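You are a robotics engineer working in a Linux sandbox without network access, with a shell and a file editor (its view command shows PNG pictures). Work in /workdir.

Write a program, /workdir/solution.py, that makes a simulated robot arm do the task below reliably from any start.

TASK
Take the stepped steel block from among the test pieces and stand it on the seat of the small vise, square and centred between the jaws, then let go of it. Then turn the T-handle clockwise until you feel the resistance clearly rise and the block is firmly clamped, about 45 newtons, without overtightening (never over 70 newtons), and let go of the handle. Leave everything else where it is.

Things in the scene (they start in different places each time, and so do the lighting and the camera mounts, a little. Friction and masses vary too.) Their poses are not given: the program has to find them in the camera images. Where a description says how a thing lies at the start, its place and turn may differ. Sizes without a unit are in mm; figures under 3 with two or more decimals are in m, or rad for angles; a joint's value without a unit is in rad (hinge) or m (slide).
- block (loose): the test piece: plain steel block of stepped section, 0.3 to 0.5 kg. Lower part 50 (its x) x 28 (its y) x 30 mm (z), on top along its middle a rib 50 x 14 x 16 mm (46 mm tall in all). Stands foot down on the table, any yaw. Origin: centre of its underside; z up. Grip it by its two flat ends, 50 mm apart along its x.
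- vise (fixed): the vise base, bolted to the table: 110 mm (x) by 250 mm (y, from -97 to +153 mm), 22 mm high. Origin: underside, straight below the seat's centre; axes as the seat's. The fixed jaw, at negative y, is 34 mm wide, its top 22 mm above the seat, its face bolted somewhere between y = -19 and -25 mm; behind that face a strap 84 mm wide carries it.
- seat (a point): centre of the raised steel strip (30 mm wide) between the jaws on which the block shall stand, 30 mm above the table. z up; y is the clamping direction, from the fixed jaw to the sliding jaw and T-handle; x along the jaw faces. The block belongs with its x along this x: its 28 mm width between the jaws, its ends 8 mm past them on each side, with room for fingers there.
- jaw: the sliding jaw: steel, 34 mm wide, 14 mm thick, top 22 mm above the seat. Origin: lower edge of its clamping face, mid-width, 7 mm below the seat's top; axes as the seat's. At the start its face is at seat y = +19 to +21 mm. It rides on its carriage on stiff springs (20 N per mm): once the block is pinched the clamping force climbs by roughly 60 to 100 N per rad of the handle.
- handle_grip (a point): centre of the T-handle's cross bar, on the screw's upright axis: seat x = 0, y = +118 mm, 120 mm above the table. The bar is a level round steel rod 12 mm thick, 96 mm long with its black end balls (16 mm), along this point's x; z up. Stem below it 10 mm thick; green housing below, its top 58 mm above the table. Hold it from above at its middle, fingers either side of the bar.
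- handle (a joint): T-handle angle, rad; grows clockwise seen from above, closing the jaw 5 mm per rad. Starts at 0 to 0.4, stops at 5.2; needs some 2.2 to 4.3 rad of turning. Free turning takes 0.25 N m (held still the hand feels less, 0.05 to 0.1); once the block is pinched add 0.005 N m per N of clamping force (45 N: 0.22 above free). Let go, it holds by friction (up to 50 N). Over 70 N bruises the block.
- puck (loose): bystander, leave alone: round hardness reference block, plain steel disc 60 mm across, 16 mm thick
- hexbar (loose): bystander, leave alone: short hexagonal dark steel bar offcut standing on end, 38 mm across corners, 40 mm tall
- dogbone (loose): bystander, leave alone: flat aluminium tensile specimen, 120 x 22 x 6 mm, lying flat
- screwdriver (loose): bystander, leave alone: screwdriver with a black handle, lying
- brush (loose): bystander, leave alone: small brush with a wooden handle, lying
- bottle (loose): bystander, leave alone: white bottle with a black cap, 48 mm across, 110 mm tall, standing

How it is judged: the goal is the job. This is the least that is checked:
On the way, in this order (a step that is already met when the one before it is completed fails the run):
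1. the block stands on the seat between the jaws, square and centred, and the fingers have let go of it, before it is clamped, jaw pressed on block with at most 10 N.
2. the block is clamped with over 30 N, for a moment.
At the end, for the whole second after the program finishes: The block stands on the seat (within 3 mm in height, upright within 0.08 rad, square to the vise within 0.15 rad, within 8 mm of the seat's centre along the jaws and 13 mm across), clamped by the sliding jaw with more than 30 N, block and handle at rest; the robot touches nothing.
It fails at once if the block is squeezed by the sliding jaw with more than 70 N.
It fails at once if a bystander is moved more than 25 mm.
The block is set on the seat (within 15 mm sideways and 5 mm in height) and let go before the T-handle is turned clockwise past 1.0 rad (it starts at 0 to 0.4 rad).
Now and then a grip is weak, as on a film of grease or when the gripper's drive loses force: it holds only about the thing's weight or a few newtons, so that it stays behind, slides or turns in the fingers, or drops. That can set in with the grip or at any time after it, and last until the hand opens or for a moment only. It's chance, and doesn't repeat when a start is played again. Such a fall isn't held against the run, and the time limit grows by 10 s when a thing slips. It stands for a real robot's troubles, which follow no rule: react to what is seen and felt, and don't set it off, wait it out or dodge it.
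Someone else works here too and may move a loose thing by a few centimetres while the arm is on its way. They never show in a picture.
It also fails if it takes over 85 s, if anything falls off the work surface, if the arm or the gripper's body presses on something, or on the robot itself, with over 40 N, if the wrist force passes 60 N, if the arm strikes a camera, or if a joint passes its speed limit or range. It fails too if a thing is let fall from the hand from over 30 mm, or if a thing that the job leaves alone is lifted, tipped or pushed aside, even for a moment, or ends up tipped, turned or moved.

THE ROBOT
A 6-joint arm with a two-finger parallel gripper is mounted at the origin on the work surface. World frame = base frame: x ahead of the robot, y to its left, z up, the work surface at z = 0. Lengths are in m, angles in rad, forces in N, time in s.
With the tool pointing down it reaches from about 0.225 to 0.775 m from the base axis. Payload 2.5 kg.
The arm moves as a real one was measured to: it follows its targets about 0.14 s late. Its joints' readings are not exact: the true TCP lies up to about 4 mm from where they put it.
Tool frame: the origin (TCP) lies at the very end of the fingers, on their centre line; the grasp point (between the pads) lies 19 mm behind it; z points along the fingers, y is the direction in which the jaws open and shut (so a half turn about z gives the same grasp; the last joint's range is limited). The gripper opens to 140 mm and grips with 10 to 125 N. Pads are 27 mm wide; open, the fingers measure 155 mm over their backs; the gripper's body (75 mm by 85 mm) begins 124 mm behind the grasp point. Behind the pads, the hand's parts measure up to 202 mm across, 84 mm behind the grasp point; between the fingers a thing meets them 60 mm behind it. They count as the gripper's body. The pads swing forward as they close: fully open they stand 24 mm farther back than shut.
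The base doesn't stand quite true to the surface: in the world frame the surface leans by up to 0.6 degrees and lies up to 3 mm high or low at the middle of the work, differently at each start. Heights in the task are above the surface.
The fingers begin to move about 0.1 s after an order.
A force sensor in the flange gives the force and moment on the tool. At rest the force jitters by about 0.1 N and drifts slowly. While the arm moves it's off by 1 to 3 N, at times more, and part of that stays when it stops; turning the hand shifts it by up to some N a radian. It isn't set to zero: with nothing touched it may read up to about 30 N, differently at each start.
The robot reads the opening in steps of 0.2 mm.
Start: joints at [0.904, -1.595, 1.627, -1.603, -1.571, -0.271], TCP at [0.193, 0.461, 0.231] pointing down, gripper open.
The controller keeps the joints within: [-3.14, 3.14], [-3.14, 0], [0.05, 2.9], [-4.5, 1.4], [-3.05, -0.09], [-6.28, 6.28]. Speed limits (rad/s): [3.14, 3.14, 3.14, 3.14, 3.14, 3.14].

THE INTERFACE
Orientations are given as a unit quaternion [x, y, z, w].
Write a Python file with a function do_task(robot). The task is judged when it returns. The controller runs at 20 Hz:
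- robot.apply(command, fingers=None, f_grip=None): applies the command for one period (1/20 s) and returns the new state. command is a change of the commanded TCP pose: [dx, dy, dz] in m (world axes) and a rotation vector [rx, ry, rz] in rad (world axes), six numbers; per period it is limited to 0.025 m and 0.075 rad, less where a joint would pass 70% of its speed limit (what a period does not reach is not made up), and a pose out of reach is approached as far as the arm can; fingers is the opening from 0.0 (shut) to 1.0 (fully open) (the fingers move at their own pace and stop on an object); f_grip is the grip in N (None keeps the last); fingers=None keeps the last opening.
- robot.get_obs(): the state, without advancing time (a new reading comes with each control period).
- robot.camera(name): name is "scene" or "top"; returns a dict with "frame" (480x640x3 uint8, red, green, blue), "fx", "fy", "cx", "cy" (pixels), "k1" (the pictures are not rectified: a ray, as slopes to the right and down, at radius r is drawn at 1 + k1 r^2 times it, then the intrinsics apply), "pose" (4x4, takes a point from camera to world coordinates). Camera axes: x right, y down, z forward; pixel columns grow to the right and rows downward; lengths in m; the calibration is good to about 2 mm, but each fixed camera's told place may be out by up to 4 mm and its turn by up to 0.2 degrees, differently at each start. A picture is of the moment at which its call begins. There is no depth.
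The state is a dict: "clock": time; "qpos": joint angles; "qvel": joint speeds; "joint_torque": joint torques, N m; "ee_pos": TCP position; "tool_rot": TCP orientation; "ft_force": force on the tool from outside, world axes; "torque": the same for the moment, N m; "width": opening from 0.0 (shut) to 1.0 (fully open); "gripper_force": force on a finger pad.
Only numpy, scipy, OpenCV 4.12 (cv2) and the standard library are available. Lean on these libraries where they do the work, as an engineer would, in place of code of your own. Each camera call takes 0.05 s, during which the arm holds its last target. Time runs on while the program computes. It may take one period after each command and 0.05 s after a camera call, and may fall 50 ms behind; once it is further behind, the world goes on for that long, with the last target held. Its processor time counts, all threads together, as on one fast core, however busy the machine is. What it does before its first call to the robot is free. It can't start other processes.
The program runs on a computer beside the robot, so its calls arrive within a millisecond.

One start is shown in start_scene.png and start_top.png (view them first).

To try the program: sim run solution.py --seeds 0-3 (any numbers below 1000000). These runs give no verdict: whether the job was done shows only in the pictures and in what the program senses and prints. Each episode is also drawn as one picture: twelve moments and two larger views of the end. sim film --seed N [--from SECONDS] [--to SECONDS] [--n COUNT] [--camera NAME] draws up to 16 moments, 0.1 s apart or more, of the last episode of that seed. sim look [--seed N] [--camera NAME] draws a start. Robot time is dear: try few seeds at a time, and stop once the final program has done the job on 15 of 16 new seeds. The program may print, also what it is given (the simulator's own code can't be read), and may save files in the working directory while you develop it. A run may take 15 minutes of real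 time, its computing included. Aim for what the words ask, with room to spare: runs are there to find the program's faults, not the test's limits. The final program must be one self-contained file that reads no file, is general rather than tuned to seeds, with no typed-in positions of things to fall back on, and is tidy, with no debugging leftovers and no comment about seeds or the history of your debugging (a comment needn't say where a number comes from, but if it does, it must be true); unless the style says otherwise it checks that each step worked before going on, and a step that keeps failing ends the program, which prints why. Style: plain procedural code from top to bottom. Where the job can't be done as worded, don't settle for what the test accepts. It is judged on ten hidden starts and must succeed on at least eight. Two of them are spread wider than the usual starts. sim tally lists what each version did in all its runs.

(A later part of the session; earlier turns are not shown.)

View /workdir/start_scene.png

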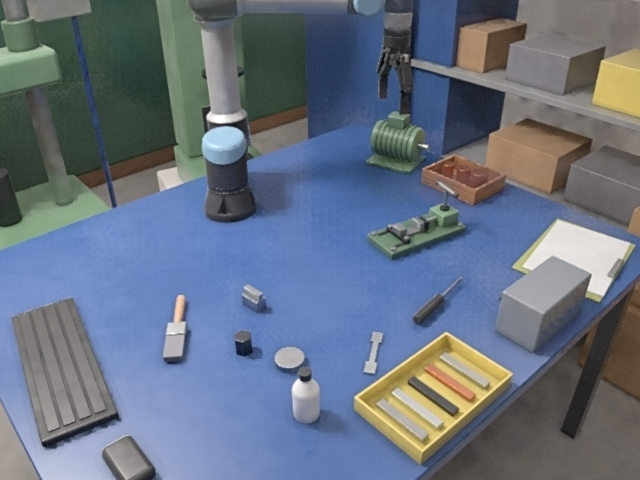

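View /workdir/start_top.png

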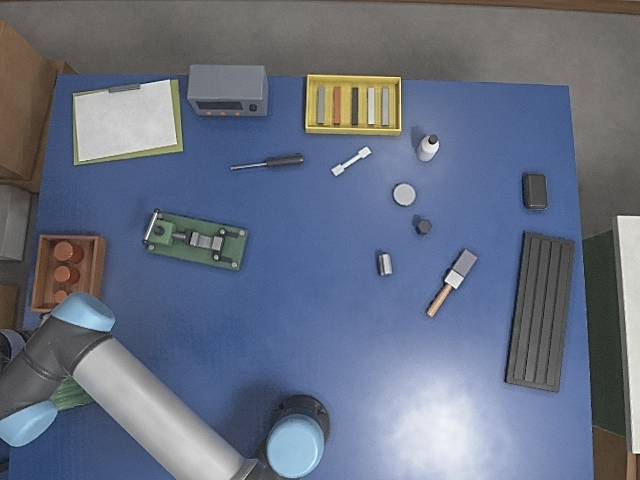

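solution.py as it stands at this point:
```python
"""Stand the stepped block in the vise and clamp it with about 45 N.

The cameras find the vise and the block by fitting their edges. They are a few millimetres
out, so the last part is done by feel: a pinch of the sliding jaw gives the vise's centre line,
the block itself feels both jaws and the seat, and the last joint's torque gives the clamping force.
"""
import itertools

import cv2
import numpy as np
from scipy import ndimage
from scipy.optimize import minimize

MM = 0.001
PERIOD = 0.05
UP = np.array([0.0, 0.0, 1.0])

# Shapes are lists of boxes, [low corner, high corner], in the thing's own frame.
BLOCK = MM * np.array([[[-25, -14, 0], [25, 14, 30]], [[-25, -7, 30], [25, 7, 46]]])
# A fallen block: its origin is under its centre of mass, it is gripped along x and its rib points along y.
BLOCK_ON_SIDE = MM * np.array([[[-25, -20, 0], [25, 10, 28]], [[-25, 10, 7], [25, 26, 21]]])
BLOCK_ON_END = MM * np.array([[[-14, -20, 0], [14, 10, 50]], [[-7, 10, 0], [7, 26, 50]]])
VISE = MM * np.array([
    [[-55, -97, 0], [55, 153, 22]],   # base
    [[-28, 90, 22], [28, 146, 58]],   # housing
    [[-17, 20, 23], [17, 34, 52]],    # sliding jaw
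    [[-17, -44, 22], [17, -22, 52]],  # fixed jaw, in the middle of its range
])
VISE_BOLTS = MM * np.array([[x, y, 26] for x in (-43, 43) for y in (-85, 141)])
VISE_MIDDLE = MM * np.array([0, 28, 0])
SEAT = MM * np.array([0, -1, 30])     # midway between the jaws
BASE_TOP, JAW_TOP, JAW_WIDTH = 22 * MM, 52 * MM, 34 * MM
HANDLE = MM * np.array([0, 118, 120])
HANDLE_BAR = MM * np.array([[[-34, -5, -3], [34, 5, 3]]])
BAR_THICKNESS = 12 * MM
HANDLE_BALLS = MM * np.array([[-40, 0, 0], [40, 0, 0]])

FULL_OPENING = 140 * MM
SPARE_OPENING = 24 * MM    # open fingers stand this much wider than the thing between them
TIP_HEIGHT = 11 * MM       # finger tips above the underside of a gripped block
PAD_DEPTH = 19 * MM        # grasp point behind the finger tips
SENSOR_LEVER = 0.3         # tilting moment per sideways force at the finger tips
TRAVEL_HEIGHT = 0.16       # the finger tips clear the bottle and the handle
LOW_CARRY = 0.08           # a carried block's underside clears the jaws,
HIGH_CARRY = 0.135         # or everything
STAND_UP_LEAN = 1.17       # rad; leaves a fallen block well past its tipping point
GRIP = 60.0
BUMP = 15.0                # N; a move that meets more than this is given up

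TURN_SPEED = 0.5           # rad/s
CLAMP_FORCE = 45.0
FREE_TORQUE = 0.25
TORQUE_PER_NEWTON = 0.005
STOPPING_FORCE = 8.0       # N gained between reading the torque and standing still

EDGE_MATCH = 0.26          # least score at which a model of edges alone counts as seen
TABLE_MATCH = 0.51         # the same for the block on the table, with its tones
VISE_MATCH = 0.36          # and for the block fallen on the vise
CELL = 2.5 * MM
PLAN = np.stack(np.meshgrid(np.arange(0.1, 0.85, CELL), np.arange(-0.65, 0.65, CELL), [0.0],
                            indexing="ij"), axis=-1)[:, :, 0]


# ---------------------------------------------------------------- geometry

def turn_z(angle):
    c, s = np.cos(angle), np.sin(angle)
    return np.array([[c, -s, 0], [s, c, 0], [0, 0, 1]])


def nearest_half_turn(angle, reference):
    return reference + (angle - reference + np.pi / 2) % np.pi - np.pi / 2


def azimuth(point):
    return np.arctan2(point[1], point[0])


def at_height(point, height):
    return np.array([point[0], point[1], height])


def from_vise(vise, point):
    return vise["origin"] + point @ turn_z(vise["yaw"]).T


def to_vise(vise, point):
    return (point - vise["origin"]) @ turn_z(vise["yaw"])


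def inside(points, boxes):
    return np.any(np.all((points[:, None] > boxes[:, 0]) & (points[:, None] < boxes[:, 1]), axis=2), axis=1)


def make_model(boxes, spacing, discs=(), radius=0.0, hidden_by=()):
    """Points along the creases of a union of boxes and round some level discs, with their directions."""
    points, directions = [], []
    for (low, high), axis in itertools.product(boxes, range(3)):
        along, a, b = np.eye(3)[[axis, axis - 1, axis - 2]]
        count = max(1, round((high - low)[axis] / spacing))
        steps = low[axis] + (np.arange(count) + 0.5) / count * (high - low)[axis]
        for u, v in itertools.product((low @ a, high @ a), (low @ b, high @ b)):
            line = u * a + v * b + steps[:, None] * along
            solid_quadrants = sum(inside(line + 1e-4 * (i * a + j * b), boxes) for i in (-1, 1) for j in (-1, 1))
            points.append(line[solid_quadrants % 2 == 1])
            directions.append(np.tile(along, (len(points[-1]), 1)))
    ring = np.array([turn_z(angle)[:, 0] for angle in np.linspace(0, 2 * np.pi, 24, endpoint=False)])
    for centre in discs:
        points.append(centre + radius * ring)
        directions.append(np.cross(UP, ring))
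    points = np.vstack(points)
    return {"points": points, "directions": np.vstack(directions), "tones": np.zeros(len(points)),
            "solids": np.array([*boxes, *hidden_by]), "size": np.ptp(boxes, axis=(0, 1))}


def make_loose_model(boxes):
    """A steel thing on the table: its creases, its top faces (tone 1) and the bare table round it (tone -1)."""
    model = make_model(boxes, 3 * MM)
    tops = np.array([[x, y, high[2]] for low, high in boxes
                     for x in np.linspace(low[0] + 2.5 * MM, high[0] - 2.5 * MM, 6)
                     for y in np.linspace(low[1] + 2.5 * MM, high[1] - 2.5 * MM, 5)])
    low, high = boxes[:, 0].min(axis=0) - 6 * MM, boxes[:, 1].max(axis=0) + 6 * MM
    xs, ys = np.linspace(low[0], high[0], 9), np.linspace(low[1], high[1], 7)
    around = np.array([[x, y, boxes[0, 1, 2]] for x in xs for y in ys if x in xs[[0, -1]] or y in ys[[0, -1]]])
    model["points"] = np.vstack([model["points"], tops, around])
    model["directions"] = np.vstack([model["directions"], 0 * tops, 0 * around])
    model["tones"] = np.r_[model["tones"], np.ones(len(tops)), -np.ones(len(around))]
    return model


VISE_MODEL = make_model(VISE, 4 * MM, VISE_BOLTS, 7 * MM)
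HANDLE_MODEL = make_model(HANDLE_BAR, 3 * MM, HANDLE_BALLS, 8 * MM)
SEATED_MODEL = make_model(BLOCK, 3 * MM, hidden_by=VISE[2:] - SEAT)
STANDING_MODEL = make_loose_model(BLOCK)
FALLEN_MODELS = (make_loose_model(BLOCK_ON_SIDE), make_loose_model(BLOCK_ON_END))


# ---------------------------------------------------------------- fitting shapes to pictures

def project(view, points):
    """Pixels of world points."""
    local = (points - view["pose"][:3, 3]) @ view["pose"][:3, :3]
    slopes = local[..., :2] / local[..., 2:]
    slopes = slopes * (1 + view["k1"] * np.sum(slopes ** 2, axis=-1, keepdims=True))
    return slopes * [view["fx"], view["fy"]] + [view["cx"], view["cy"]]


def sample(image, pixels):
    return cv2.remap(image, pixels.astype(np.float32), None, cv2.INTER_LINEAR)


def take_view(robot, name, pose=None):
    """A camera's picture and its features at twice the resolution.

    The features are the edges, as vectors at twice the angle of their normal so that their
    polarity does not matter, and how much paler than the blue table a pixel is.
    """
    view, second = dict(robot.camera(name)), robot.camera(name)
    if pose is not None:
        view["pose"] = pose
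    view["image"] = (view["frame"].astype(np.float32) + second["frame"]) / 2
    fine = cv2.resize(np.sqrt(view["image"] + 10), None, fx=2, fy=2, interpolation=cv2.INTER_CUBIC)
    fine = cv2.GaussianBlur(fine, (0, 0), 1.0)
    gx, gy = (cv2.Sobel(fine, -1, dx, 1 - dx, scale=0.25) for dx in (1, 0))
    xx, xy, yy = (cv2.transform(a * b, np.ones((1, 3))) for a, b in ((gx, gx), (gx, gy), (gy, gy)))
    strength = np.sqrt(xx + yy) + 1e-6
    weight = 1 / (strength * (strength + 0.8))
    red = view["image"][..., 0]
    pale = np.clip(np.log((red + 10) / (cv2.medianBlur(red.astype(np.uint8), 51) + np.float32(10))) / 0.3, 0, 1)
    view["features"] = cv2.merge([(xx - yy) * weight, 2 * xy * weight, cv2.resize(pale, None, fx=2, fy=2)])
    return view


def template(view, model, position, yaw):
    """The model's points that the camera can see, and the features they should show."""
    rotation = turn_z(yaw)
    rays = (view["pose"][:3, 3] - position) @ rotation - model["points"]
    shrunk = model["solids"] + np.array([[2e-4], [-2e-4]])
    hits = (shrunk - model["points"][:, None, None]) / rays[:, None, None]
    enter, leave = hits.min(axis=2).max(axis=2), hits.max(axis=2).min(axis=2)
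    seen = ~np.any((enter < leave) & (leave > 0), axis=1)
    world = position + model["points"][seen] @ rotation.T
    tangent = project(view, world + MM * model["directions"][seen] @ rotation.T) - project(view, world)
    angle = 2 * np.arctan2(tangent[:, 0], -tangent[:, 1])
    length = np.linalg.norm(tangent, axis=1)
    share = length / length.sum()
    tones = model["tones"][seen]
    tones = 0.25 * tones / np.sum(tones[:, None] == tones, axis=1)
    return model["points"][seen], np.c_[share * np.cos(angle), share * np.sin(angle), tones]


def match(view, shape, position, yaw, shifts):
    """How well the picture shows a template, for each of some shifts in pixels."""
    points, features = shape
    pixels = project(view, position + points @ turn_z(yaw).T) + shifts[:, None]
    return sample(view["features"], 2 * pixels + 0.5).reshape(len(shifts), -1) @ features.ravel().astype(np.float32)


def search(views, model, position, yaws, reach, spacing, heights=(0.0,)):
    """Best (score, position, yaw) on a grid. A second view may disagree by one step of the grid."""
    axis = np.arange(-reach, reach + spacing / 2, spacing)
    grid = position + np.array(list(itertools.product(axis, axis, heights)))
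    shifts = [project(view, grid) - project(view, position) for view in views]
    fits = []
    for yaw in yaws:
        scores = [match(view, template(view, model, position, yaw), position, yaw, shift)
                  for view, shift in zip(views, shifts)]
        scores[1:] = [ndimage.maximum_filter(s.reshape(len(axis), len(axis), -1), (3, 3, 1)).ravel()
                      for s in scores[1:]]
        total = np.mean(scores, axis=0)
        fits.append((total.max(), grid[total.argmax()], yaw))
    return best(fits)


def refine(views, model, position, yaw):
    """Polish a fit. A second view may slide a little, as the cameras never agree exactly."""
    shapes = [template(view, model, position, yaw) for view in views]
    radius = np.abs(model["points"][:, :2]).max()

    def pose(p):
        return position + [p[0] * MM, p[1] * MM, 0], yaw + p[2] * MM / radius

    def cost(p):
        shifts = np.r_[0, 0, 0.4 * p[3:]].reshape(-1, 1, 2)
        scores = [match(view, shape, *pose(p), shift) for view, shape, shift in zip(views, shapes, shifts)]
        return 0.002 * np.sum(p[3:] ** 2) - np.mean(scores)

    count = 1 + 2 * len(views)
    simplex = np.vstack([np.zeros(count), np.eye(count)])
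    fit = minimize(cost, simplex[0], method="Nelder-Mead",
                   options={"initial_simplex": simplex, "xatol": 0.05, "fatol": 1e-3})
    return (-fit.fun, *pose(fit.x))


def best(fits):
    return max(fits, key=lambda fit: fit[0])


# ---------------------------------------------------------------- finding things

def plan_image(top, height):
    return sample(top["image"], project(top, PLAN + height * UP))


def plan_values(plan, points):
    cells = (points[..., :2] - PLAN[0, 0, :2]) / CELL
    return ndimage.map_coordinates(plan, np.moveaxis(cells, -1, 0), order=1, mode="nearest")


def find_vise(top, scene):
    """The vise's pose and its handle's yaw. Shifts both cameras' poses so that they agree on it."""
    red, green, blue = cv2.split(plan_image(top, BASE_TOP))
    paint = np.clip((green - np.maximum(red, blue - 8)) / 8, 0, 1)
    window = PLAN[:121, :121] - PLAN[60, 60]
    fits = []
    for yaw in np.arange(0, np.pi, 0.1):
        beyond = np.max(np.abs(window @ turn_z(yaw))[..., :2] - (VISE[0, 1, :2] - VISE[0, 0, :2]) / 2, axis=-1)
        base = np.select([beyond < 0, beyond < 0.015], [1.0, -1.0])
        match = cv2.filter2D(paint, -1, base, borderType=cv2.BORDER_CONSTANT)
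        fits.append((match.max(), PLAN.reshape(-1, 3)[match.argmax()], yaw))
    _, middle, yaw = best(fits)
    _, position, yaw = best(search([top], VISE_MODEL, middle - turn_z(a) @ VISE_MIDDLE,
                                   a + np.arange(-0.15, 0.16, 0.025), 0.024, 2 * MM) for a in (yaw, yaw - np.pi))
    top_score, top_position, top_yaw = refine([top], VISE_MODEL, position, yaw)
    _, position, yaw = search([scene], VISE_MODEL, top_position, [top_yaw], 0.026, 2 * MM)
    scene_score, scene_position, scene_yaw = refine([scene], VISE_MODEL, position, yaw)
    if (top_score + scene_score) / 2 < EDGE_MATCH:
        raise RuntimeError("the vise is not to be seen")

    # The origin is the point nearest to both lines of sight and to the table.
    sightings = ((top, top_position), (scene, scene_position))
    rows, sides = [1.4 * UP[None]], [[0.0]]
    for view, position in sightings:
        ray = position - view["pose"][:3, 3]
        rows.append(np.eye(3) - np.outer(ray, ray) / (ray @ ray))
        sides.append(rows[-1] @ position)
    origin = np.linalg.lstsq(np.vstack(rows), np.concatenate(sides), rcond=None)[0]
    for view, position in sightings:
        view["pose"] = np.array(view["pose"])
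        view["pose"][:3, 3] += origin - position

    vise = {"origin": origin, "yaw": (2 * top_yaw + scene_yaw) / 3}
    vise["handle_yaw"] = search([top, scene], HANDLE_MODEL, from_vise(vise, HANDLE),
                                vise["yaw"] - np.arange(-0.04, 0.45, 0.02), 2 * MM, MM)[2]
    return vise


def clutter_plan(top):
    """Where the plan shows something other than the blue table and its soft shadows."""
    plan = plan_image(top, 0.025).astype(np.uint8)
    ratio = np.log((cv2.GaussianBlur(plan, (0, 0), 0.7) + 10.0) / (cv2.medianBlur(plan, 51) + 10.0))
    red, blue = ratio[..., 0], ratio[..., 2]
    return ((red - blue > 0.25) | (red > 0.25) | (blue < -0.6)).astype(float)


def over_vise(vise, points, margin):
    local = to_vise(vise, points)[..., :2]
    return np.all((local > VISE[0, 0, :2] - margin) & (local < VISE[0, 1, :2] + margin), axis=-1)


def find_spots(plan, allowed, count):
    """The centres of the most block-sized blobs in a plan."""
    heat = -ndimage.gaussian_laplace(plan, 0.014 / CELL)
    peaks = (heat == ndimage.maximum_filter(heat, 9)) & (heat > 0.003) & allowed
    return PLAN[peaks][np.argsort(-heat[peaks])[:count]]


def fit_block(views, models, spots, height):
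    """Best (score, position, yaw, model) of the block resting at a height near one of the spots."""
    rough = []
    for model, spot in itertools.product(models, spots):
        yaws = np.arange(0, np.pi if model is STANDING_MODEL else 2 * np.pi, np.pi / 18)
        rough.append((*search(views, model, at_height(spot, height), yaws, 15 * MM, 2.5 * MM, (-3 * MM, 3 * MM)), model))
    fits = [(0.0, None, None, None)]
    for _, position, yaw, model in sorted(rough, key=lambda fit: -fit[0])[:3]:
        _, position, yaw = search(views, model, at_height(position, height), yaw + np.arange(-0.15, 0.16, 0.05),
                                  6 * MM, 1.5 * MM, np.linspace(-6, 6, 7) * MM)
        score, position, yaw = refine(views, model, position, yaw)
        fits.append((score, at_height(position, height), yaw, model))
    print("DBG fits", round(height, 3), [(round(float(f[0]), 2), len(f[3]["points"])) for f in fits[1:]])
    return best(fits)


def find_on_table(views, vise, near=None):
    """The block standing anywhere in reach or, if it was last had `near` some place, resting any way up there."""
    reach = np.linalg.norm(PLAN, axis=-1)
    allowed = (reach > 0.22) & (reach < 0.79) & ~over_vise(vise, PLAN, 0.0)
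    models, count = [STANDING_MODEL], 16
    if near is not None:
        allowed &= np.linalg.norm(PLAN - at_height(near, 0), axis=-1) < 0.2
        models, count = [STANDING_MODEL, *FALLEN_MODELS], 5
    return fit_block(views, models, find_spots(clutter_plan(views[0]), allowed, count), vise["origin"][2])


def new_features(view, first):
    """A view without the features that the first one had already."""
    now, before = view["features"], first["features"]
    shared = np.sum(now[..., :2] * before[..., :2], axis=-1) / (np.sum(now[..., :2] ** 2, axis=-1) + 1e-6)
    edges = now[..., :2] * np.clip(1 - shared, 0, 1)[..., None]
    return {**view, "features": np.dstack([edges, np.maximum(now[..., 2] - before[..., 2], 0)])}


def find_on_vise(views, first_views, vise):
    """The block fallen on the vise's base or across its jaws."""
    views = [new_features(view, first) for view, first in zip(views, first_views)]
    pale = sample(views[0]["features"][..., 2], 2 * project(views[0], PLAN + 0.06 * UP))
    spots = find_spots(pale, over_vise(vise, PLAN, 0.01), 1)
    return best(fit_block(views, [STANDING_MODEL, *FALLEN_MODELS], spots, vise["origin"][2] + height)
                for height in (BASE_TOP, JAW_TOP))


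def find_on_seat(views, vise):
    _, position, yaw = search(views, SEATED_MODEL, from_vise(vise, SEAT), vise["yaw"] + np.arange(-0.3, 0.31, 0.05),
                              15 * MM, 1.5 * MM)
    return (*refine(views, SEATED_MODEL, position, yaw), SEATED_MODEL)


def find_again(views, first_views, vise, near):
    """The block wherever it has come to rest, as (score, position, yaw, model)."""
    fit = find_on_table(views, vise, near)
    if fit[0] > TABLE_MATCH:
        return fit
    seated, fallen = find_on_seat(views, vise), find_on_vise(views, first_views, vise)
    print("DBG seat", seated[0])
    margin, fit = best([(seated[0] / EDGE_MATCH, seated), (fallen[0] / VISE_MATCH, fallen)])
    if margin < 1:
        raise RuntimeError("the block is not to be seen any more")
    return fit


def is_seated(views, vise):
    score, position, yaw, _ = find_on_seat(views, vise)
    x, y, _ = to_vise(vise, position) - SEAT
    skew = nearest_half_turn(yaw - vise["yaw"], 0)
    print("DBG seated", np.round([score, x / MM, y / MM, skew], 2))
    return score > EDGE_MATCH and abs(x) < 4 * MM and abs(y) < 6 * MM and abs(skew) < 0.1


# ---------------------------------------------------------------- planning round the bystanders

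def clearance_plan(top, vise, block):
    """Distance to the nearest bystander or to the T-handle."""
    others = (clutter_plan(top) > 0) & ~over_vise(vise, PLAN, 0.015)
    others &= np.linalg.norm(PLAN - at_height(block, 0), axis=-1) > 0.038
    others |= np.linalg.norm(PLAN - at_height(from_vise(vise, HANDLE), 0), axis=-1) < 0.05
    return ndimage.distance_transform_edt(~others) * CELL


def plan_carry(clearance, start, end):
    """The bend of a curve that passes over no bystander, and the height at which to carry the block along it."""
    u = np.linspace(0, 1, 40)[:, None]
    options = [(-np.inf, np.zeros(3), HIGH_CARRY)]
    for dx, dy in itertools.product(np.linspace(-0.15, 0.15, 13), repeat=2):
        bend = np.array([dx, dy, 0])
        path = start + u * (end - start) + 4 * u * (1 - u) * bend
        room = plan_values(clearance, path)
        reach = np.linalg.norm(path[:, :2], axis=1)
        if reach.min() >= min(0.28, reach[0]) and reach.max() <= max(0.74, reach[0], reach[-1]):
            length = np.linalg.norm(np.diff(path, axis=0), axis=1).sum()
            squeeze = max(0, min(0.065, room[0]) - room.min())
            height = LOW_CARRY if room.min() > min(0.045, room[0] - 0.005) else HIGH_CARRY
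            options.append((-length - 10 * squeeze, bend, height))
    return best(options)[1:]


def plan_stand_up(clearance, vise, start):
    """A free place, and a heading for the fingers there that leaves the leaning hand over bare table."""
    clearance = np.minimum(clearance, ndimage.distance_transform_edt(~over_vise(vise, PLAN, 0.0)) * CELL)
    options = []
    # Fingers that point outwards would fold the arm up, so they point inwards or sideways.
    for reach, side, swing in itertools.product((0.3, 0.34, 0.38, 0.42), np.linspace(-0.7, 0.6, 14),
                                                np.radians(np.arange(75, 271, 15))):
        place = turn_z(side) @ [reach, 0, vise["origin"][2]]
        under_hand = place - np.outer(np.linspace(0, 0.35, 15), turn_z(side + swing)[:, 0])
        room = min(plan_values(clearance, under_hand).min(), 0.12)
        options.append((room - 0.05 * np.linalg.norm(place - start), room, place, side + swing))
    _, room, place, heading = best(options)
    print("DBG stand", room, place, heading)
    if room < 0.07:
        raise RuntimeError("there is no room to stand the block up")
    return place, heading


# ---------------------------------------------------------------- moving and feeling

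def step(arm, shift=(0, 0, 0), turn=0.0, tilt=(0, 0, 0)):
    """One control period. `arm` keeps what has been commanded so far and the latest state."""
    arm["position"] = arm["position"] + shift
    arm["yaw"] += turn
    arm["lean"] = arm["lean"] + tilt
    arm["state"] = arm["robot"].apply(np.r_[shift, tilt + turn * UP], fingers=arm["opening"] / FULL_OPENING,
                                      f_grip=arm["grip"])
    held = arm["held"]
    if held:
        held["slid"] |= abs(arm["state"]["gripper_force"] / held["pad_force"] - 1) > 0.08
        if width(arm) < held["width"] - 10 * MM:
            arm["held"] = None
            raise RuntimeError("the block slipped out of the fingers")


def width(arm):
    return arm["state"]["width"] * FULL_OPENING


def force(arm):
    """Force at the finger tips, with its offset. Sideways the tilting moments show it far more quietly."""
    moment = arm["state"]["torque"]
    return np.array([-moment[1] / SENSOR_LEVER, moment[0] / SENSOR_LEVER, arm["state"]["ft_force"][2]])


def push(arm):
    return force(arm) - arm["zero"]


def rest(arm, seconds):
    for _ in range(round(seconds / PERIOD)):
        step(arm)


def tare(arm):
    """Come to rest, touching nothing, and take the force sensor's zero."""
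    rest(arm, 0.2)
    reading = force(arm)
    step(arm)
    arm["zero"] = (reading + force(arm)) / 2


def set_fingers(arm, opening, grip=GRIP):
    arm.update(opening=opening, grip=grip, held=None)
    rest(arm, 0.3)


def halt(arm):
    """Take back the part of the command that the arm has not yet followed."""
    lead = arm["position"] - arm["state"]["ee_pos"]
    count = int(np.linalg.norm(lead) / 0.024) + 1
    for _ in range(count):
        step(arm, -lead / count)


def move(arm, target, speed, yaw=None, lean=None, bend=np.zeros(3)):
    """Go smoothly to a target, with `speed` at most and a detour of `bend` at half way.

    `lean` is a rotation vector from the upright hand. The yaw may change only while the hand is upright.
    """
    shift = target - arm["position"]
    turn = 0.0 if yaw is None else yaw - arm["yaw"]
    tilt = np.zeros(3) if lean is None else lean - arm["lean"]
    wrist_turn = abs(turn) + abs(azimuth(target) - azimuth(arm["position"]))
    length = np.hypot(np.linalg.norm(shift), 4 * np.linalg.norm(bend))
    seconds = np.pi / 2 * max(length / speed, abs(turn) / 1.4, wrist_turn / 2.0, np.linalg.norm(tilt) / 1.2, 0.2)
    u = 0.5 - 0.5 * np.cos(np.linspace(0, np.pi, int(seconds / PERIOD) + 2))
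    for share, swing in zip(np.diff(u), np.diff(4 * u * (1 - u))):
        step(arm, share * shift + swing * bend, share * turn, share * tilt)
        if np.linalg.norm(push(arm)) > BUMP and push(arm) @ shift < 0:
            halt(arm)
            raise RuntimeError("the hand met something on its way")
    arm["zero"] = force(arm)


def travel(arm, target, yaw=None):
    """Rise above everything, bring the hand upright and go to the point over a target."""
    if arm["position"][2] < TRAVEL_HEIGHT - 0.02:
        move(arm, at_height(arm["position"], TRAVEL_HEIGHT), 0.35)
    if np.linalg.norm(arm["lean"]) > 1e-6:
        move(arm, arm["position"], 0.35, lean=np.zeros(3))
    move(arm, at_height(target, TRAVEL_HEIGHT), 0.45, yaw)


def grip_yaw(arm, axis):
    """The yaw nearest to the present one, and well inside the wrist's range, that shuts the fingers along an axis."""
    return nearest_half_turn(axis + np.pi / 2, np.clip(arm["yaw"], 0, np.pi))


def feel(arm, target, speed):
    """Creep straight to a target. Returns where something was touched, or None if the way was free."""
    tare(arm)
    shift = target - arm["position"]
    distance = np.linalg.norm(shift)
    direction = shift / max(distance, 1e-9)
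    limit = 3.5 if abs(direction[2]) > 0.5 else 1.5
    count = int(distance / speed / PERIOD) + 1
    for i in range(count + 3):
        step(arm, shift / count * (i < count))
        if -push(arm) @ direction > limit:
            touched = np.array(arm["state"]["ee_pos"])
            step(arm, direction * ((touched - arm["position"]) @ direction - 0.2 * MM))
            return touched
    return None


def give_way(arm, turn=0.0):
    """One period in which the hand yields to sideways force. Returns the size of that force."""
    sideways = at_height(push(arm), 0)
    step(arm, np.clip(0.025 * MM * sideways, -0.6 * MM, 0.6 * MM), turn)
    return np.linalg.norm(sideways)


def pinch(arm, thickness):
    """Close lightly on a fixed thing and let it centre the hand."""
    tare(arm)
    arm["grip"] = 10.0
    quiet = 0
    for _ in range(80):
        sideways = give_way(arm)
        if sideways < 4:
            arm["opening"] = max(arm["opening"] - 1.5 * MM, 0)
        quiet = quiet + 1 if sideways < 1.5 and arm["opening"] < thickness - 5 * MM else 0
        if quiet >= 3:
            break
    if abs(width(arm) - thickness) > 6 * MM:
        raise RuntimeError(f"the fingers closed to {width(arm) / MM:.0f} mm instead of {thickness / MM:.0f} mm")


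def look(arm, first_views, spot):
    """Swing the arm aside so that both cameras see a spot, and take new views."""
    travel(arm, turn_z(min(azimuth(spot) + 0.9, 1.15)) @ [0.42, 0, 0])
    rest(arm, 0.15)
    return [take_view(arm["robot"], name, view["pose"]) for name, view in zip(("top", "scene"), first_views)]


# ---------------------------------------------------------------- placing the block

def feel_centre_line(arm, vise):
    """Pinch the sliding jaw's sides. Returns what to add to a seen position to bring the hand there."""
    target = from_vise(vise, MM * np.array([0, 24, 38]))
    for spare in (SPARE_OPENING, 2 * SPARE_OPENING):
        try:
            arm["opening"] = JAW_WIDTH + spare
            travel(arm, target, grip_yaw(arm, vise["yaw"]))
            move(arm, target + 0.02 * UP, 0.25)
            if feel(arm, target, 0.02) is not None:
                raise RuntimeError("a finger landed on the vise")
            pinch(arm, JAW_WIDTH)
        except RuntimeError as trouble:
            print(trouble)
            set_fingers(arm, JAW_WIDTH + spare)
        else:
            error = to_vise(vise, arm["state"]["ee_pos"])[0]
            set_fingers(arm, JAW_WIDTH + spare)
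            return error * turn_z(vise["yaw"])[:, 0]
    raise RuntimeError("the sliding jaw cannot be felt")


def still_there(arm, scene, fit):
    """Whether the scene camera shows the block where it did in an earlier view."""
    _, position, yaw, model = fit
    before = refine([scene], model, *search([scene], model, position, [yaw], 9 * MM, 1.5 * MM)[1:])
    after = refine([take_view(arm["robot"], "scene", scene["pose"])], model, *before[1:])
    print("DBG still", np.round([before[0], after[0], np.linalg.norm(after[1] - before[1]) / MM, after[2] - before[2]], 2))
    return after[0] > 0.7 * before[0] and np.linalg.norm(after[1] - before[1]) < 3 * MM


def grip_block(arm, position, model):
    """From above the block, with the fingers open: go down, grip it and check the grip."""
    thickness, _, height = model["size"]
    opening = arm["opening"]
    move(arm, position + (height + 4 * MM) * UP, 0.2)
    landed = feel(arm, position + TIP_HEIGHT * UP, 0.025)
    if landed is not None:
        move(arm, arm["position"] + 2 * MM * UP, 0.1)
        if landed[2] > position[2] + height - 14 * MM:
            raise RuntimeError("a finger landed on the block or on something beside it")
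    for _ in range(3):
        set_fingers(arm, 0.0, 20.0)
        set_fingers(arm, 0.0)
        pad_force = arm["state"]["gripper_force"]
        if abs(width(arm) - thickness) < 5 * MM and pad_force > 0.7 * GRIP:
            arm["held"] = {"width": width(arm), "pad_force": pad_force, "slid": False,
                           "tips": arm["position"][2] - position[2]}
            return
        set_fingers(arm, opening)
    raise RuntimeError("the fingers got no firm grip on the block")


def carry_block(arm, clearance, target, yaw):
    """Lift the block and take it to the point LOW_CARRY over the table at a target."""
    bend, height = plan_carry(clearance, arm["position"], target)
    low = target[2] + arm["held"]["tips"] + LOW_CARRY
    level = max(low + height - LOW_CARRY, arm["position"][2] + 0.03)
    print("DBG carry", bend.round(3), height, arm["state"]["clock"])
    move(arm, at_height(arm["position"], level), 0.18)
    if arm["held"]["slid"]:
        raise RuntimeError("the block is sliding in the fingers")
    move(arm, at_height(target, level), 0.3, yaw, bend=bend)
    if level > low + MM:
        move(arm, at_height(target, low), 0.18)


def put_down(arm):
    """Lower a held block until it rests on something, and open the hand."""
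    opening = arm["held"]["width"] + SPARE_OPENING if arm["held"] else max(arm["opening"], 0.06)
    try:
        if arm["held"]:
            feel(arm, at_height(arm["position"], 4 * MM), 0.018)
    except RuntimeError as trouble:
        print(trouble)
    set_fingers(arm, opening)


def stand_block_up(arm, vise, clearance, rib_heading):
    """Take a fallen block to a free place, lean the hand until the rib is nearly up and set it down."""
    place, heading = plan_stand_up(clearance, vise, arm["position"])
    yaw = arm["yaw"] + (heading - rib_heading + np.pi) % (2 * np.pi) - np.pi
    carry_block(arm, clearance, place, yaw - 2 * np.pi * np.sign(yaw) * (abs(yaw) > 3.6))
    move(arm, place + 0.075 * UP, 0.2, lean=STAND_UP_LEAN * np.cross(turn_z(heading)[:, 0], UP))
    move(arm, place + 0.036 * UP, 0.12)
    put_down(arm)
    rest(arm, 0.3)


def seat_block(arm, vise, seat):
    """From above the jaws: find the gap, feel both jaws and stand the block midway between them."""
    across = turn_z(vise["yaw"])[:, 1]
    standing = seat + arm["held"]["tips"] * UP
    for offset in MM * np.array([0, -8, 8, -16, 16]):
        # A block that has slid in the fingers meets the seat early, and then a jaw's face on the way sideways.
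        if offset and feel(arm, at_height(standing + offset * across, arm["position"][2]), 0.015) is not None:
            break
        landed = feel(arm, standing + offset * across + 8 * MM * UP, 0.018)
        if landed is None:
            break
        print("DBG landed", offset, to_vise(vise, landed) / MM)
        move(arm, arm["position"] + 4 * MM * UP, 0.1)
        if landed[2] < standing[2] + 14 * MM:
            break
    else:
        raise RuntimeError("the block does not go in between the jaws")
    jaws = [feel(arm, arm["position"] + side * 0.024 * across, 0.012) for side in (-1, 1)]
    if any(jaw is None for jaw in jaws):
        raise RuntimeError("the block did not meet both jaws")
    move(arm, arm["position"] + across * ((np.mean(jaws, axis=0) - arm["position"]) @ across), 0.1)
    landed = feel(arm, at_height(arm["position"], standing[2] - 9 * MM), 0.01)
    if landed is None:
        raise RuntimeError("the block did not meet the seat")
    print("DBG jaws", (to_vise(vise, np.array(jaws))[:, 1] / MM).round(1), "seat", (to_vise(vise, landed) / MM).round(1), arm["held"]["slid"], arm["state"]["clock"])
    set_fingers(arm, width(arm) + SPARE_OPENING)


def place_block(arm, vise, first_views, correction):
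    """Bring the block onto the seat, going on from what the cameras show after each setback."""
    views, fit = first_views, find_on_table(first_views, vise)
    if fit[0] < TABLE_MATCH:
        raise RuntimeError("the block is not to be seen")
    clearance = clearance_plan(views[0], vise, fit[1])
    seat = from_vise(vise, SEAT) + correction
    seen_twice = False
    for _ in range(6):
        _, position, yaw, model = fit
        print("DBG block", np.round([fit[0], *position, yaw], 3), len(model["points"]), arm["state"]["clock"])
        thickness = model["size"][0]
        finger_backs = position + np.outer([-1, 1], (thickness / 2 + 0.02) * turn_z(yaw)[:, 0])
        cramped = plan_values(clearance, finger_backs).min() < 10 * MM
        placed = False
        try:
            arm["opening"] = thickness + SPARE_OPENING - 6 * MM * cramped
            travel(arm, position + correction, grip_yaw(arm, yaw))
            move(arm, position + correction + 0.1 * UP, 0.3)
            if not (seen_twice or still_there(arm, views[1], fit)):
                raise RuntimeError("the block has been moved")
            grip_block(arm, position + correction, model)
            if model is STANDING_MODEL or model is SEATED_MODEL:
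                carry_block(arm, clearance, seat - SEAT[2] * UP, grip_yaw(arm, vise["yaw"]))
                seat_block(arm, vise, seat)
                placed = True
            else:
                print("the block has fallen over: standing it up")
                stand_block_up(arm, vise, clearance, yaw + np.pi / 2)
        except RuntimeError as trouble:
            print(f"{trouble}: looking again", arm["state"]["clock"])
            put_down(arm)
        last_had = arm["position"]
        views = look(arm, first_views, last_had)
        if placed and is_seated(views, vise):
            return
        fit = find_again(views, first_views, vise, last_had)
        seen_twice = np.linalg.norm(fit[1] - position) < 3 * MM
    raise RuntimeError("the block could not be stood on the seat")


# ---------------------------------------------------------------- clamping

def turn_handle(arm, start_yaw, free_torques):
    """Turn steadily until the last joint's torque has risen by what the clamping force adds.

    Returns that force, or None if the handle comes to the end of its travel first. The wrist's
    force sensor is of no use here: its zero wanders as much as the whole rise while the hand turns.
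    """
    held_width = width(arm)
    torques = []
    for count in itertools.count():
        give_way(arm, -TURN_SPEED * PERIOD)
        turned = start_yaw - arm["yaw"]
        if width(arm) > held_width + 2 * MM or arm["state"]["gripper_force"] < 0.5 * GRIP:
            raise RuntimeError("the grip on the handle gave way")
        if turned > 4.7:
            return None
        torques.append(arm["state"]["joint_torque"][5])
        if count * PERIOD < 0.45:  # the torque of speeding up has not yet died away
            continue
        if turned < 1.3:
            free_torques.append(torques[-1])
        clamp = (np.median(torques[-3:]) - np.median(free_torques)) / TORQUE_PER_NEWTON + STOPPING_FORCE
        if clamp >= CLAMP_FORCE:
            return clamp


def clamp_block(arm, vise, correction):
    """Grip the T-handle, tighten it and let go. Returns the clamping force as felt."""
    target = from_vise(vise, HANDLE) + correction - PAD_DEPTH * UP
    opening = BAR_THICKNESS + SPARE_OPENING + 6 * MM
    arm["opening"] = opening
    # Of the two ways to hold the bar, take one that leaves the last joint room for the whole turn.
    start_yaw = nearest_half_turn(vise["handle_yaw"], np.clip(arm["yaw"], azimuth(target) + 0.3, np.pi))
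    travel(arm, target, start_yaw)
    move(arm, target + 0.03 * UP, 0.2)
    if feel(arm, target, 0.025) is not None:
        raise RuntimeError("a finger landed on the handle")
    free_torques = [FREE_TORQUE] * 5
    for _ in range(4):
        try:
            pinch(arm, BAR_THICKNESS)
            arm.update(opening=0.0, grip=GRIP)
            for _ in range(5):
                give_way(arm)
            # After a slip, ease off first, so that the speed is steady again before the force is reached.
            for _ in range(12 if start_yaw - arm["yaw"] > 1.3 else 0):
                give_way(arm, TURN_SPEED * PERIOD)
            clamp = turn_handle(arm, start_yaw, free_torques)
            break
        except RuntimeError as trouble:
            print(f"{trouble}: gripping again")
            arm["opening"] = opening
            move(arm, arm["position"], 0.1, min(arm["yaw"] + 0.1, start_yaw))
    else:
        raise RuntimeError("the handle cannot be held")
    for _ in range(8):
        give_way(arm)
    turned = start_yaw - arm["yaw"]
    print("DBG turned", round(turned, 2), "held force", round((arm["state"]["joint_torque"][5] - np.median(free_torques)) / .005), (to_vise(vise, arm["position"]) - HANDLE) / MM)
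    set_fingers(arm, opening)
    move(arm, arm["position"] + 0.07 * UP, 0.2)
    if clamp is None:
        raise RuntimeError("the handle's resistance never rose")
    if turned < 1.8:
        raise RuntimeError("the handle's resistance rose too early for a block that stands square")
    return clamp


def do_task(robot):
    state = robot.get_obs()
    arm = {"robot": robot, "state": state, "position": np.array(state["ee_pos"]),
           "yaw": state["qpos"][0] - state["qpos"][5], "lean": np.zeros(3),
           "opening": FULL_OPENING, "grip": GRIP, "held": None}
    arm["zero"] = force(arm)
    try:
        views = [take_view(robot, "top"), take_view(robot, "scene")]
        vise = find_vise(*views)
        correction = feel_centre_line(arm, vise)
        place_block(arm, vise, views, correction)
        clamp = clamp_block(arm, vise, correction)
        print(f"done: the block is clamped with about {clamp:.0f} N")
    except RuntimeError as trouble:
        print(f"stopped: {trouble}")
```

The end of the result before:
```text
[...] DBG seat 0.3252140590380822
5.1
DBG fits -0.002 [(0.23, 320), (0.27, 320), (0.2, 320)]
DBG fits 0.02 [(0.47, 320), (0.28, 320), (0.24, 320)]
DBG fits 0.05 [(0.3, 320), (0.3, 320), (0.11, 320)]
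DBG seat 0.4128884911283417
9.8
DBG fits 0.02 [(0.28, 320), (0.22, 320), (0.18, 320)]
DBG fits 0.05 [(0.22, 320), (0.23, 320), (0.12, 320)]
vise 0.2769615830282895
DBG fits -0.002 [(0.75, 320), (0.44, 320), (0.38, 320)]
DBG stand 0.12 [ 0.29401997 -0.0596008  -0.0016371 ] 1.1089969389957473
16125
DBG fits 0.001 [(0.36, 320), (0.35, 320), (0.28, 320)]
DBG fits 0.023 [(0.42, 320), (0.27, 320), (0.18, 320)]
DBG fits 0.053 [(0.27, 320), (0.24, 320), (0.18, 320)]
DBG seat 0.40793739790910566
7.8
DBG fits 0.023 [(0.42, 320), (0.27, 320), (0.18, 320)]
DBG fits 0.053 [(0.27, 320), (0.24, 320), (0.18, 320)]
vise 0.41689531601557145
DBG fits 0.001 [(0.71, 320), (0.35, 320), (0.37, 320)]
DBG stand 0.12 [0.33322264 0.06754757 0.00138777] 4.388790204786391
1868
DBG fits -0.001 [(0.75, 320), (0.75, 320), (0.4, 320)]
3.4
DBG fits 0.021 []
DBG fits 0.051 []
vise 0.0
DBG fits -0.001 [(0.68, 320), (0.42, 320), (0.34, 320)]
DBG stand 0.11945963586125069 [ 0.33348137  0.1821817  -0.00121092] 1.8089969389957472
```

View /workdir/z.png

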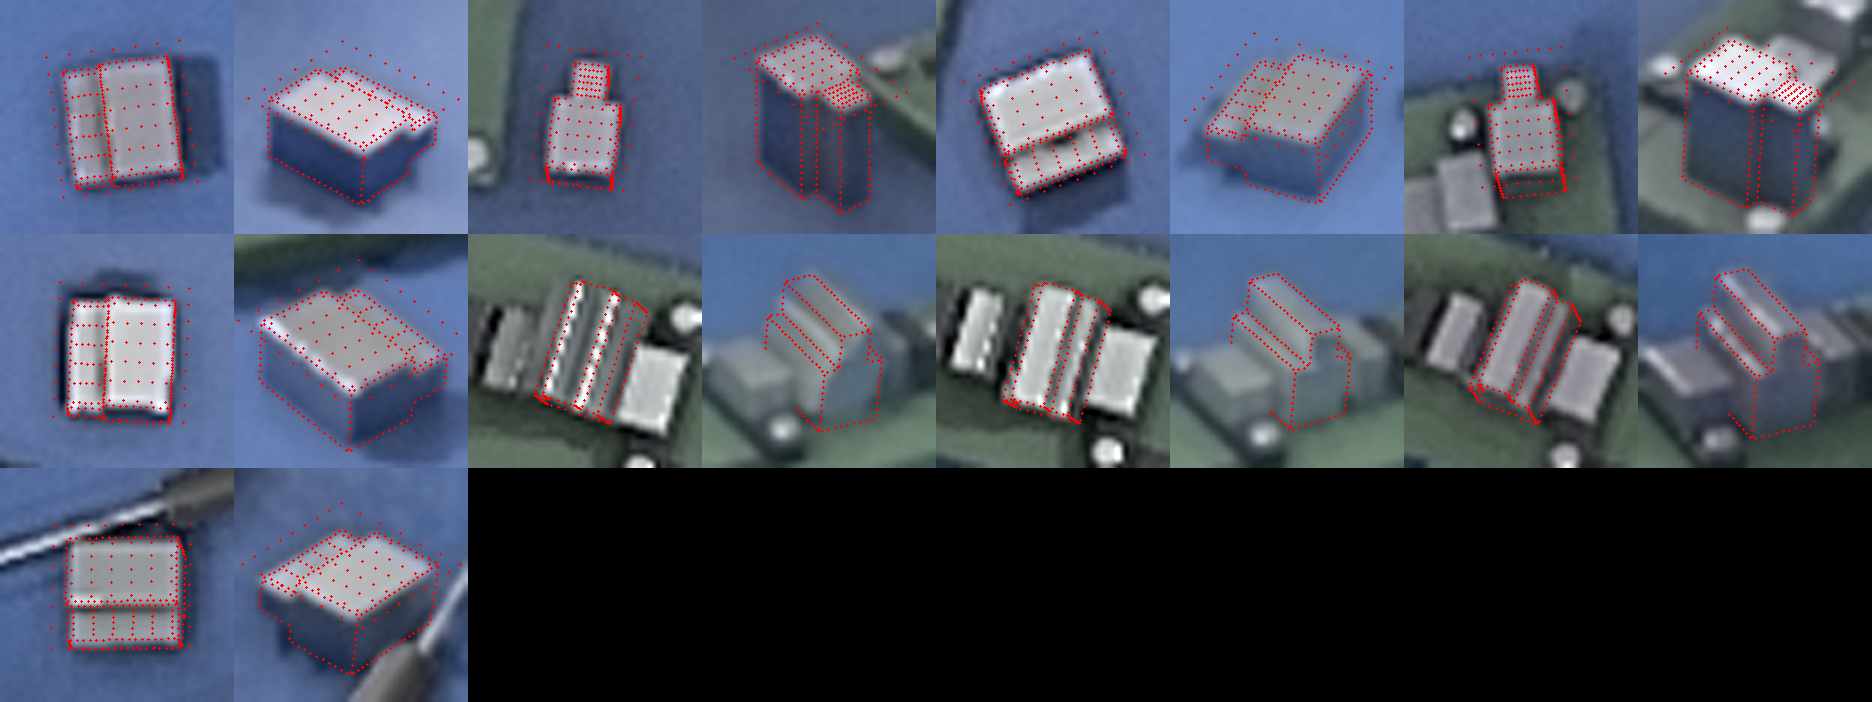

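```bash
cd /workdir; python3 - <<'E'
s=open('solution.py').read()
def rep(a,b):
    global s
    assert s.count(a)==1,a
    s=s.replace(a,b)
i=s.index('def find_on_table');j=s.index('def new_features')
s=s[:i]+'''def find_on_table(views, vise, models, allowed, count):
    reach = np.linalg.norm(PLAN, axis=-1)
    allowed = allowed & (reach > 0.22) & (reach < 0.79) & ~over_vise(vise, PLAN, 0.0)
    return fit_block(views, models, find_spots(clutter_plan(views[0]), allowed, count), vise["origin"][2])


'''+s[j:]
rep('''def find_again(views, first_views, vise, near):
    """The block wherever it has come to rest, as (score, position, yaw, model)."""
    fit = find_on_table(views, vise, near)
''','''def find_again(views, first_views, vise, clearance, near):
    """The block, whichever way up it has come to rest near some place, as (score, position, yaw, model)."""
    allowed = (np.linalg.norm(PLAN - at_height(near, 0), axis=-1) < 0.25) & (clearance > 5 * MM)
    fit = find_on_table(views, vise, RESTING_MODELS, allowed, 3)
''')
rep("FALLEN_MODELS = (make","RESTING_MODELS = (STANDING_MODEL, make")
rep("[STANDING_MODEL, *FALLEN_MODELS], spots","RESTING_MODELS, spots")
rep("find_on_table(first_views, vise)","find_on_table(first_views, vise, [STANDING_MODEL], True, 16)")
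rep("find_again(views, first_views, vise, last_had)","find_again(views, first_views, vise, clearance, last_had)")
open('solution.py','w').write(s)
E
cat > fault.py <<'E'

_apply = _Log.apply
_F = {'n': 0, 'seat': None, 'h': 0}
_fv = find_vise
def find_vise(*a):
    v = _fv(*a); _F['seat'] = from_vise(v, SEAT); return v
def _faulty(s, c, fingers=None, f_grip=None):
    o = s.r.get_obs(); d, periods, tq = _F['plan']
    held = abs(o['width'] * 140 - 48) < 3 and o['gripper_force'] > 40
    if _F['n'] == 0 and held and o['ee_pos'][2] > .06 and np.linalg.norm((o['ee_pos'] - _F['seat'])[:2]) < d:
        _F['n'] = 1; print('FAULT at', o['clock'], o['ee_pos'].round(3))
    if 0 < _F['n'] <= periods: _F['n'] += 1; fingers = 51 / 140
    turning = o['width'] * 140 < 12 and o['gripper_force'] > 40 and o['qvel'][5] > .48
    _F['t'] = _F.get('t', 0) + 1 if turning else 0
    if _F['h'] == 0 and _F['t'] > 8 and o['joint_torque'][5] > tq: _F['h'] = 1; print('HANDLE FAULT', o['clock'], o['joint_torque'][5])
    if _F['h'] == 1:
        f_grip = 10
        if fingers > .1: _F['h'] = 2
    return _apply(s, c, fingers, f_grip)
_Log.apply = _faulty
_dt = do_task
def do_task(robot):
    _F['plan'] = PLANS[int(abs(robot.get_obs()['ft_force'][0]) * 1000)]
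    _dt(robot)
PLANS = {2875: (.3,5,9), 6784: (.22,5,9), 3782: (.16,5,.4), 4683: (.11,5,9), 10506: (.08,5,9), 5920: (.05,1,.2), 16125: (.2,1,.35), 1868: (.008,5,9)}
E
cat solution.py shim.py fault.py > dev.py; sim run dev.py --seeds 4-7 | grep -v "DBG fits\|DBG still"
```

```text
seed 4: ran (45.77 s, 4.17 s of it while the program computed)
  peaks (forces smoothed over 0.04 s; joint_speed as a share of its limit): {'wrist_N': 15.58, 'joint_speed': 0.59}
  printed:
    logs/16125.pkl
    DBG block [ 7.12e-01  4.82e-01 -3.68e-01  1.00e-03  2.58e+00] 320 9.4167
    DBG carry [0. 0. 0.] 0.08 16.5083
    FAULT at 18.9083 [ 0.535 -0.05   0.092]
    DBG landed 0.0 [ 4.18620898 -1.1313512  49.38529884]
    DBG jaws [-9.1  6.4] seat [ 4.3 -1.4 49.4] True 27.0583
    DBG seated [ 0.41 -0.05 -1.03 -0.01]
    HANDLE FAULT 42.8167 0.3564798865065793
    DBG turned 3.62 held force 47 [  3.86679858   0.61702675 -19.        ]
    done: the block is clamped with about 48 N
seed 5: stopped at 85.00 s: out of time (85.0 s, 6.17 s of it while the program computed)
  peaks (forces smoothed over 0.04 s; joint_speed as a share of its limit): {'wrist_N': 19.29, 'joint_speed': 0.66}
  printed:
    logs/2875.pkl
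    DBG block [ 0.7    0.39  -0.238  0.     0.249] 320 8.2583
    DBG carry [0. 0. 0.] 0.08 15.175
    FAULT at 17.025 [ 0.449 -0.075  0.091]
    the block slipped out of the fingers: looking again 17.475
    DBG block [ 0.735  0.415 -0.013  0.     1.487] 320 19.725
    the block has fallen over: standing it up
    DBG stand 0.12 [0.34       0.         0.00043086] 4.71238898038469
    DBG carry [0. 0. 0.] 0.08 26.4917
    DBG block [0.611 0.338 0.026 0.    1.581] 320 39.8417
    DBG carry [0. 0. 0.] 0.08 45.9667
    DBG jaws [-8.6 -8.2] seat [ 2.4 -8.3 44.1] False 53.7667
    DBG seated [ 0.38 -0.65 -7.16 -0.  ]
    DBG seat 0.38094877259842885
    DBG block [ 0.381  0.538  0.194  0.03  -0.174] 232 56.2667
    DBG carry [0. 0. 0.] 0.08 62.4083
    DBG jaws [-8.4  7.7] seat [ 2.4 -0.4 41.4] False 70.3583
    DBG seated [ 0.38  0.42 -2.57 -0.01]
seed 6: ran (83.64 s, 5.69 s of it while the program computed)
  peaks (forces smoothed over 0.04 s; joint_speed as a share of its limit): {'wrist_N': 50.89, 'joint_speed': 0.65}
  printed:
    logs/6784.pkl
    DBG block [ 0.829  0.412 -0.326  0.     0.265] 320 8.575
    DBG carry [-0.125 -0.05   0.   ] 0.08 15.4333
    the block is sliding in the fingers: looking again 16.1333
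    DBG block [ 0.814  0.414 -0.325  0.     0.261] 320 23.6833
    DBG carry [-0.125 -0.05   0.   ] 0.08 29.4
    FAULT at 32.55 [ 0.388 -0.072  0.091]
    the block slipped out of the fingers: looking again 33.0
    DBG block [ 0.696  0.482 -0.027  0.     4.714] 320 35.2
    the block has fallen over: standing it up
    DBG stand 0.12 [0.33830142 0.03394336 0.0003909 ] 4.812388980384689
    DBG carry [0. 0. 0.] 0.08 41.4333
    DBG block [0.644 0.334 0.051 0.    1.687] 320 50.5333
    DBG carry [0. 0. 0.] 0.08 56.6833
    DBG jaws [-8.2  5.5] seat [ 2.  -1.4 40.9] False 65.9333
    DBG seated [ 0.39  0.31  0.68 -0.  ]
    DBG turned 3.22 held force 46 [  4.23695773  -2.00293332 -19.        ]
    done: the block is clamped with about 46 N
seed 7: ran (67.87 s, 5.87 s of it while the program computed)
  peaks (forces smoothed over 0.04 s; joint_speed as a share of its limit): {'wrist_N': 27.83, 'joint_speed': 0.59}
  printed:
    logs/3782.pkl
    DBG block [ 0.703  0.398 -0.288  0.001  0.287] 320 8.6917
    DBG carry [0. 0. 0.] 0.08 16.1
    FAULT at 18.15 [ 0.513 -0.073  0.092]
    the block slipped out of the fingers: looking again 18.6
    DBG block [ 7.23e-01  4.92e-01 -4.80e-02  1.00e-03  2.78e+00] 320 21.0
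    the block has fallen over: standing it up
    DBG stand 0.12 [ 0.37810158 -0.0379367   0.0007686 ] 4.61238898038469
    DBG carry [0. 0. 0.] 0.08 27.1333
    DBG block [ 6.410e-01  3.790e-01 -2.400e-02  1.000e-03  3.036e+00] 320 36.0333
    DBG carry [0. 0. 0.] 0.08 42.65
    DBG jaws [-8.1  2.8] seat [ 1.2 -2.6 44.6] False 50.9
    DBG seated [ 0.37  0.17 -0.88  0.  ]
    HANDLE FAULT 65.2167 0.40688601237841826
    DBG turned 2.75 held force 44 [  2.66664765  -3.66574548 -19.        ]
    done: the block is clamped with about 46 N
seed 4 drawn, picture: /workdir/pics/film_43_4.png
seed 5 drawn, picture: /workdir/pics/film_43_5.png
seed 6 drawn, picture: /workdir/pics/film_43_6.png
seed 7 drawn, picture: /workdir/pics/film_43_7.png
4 run
```

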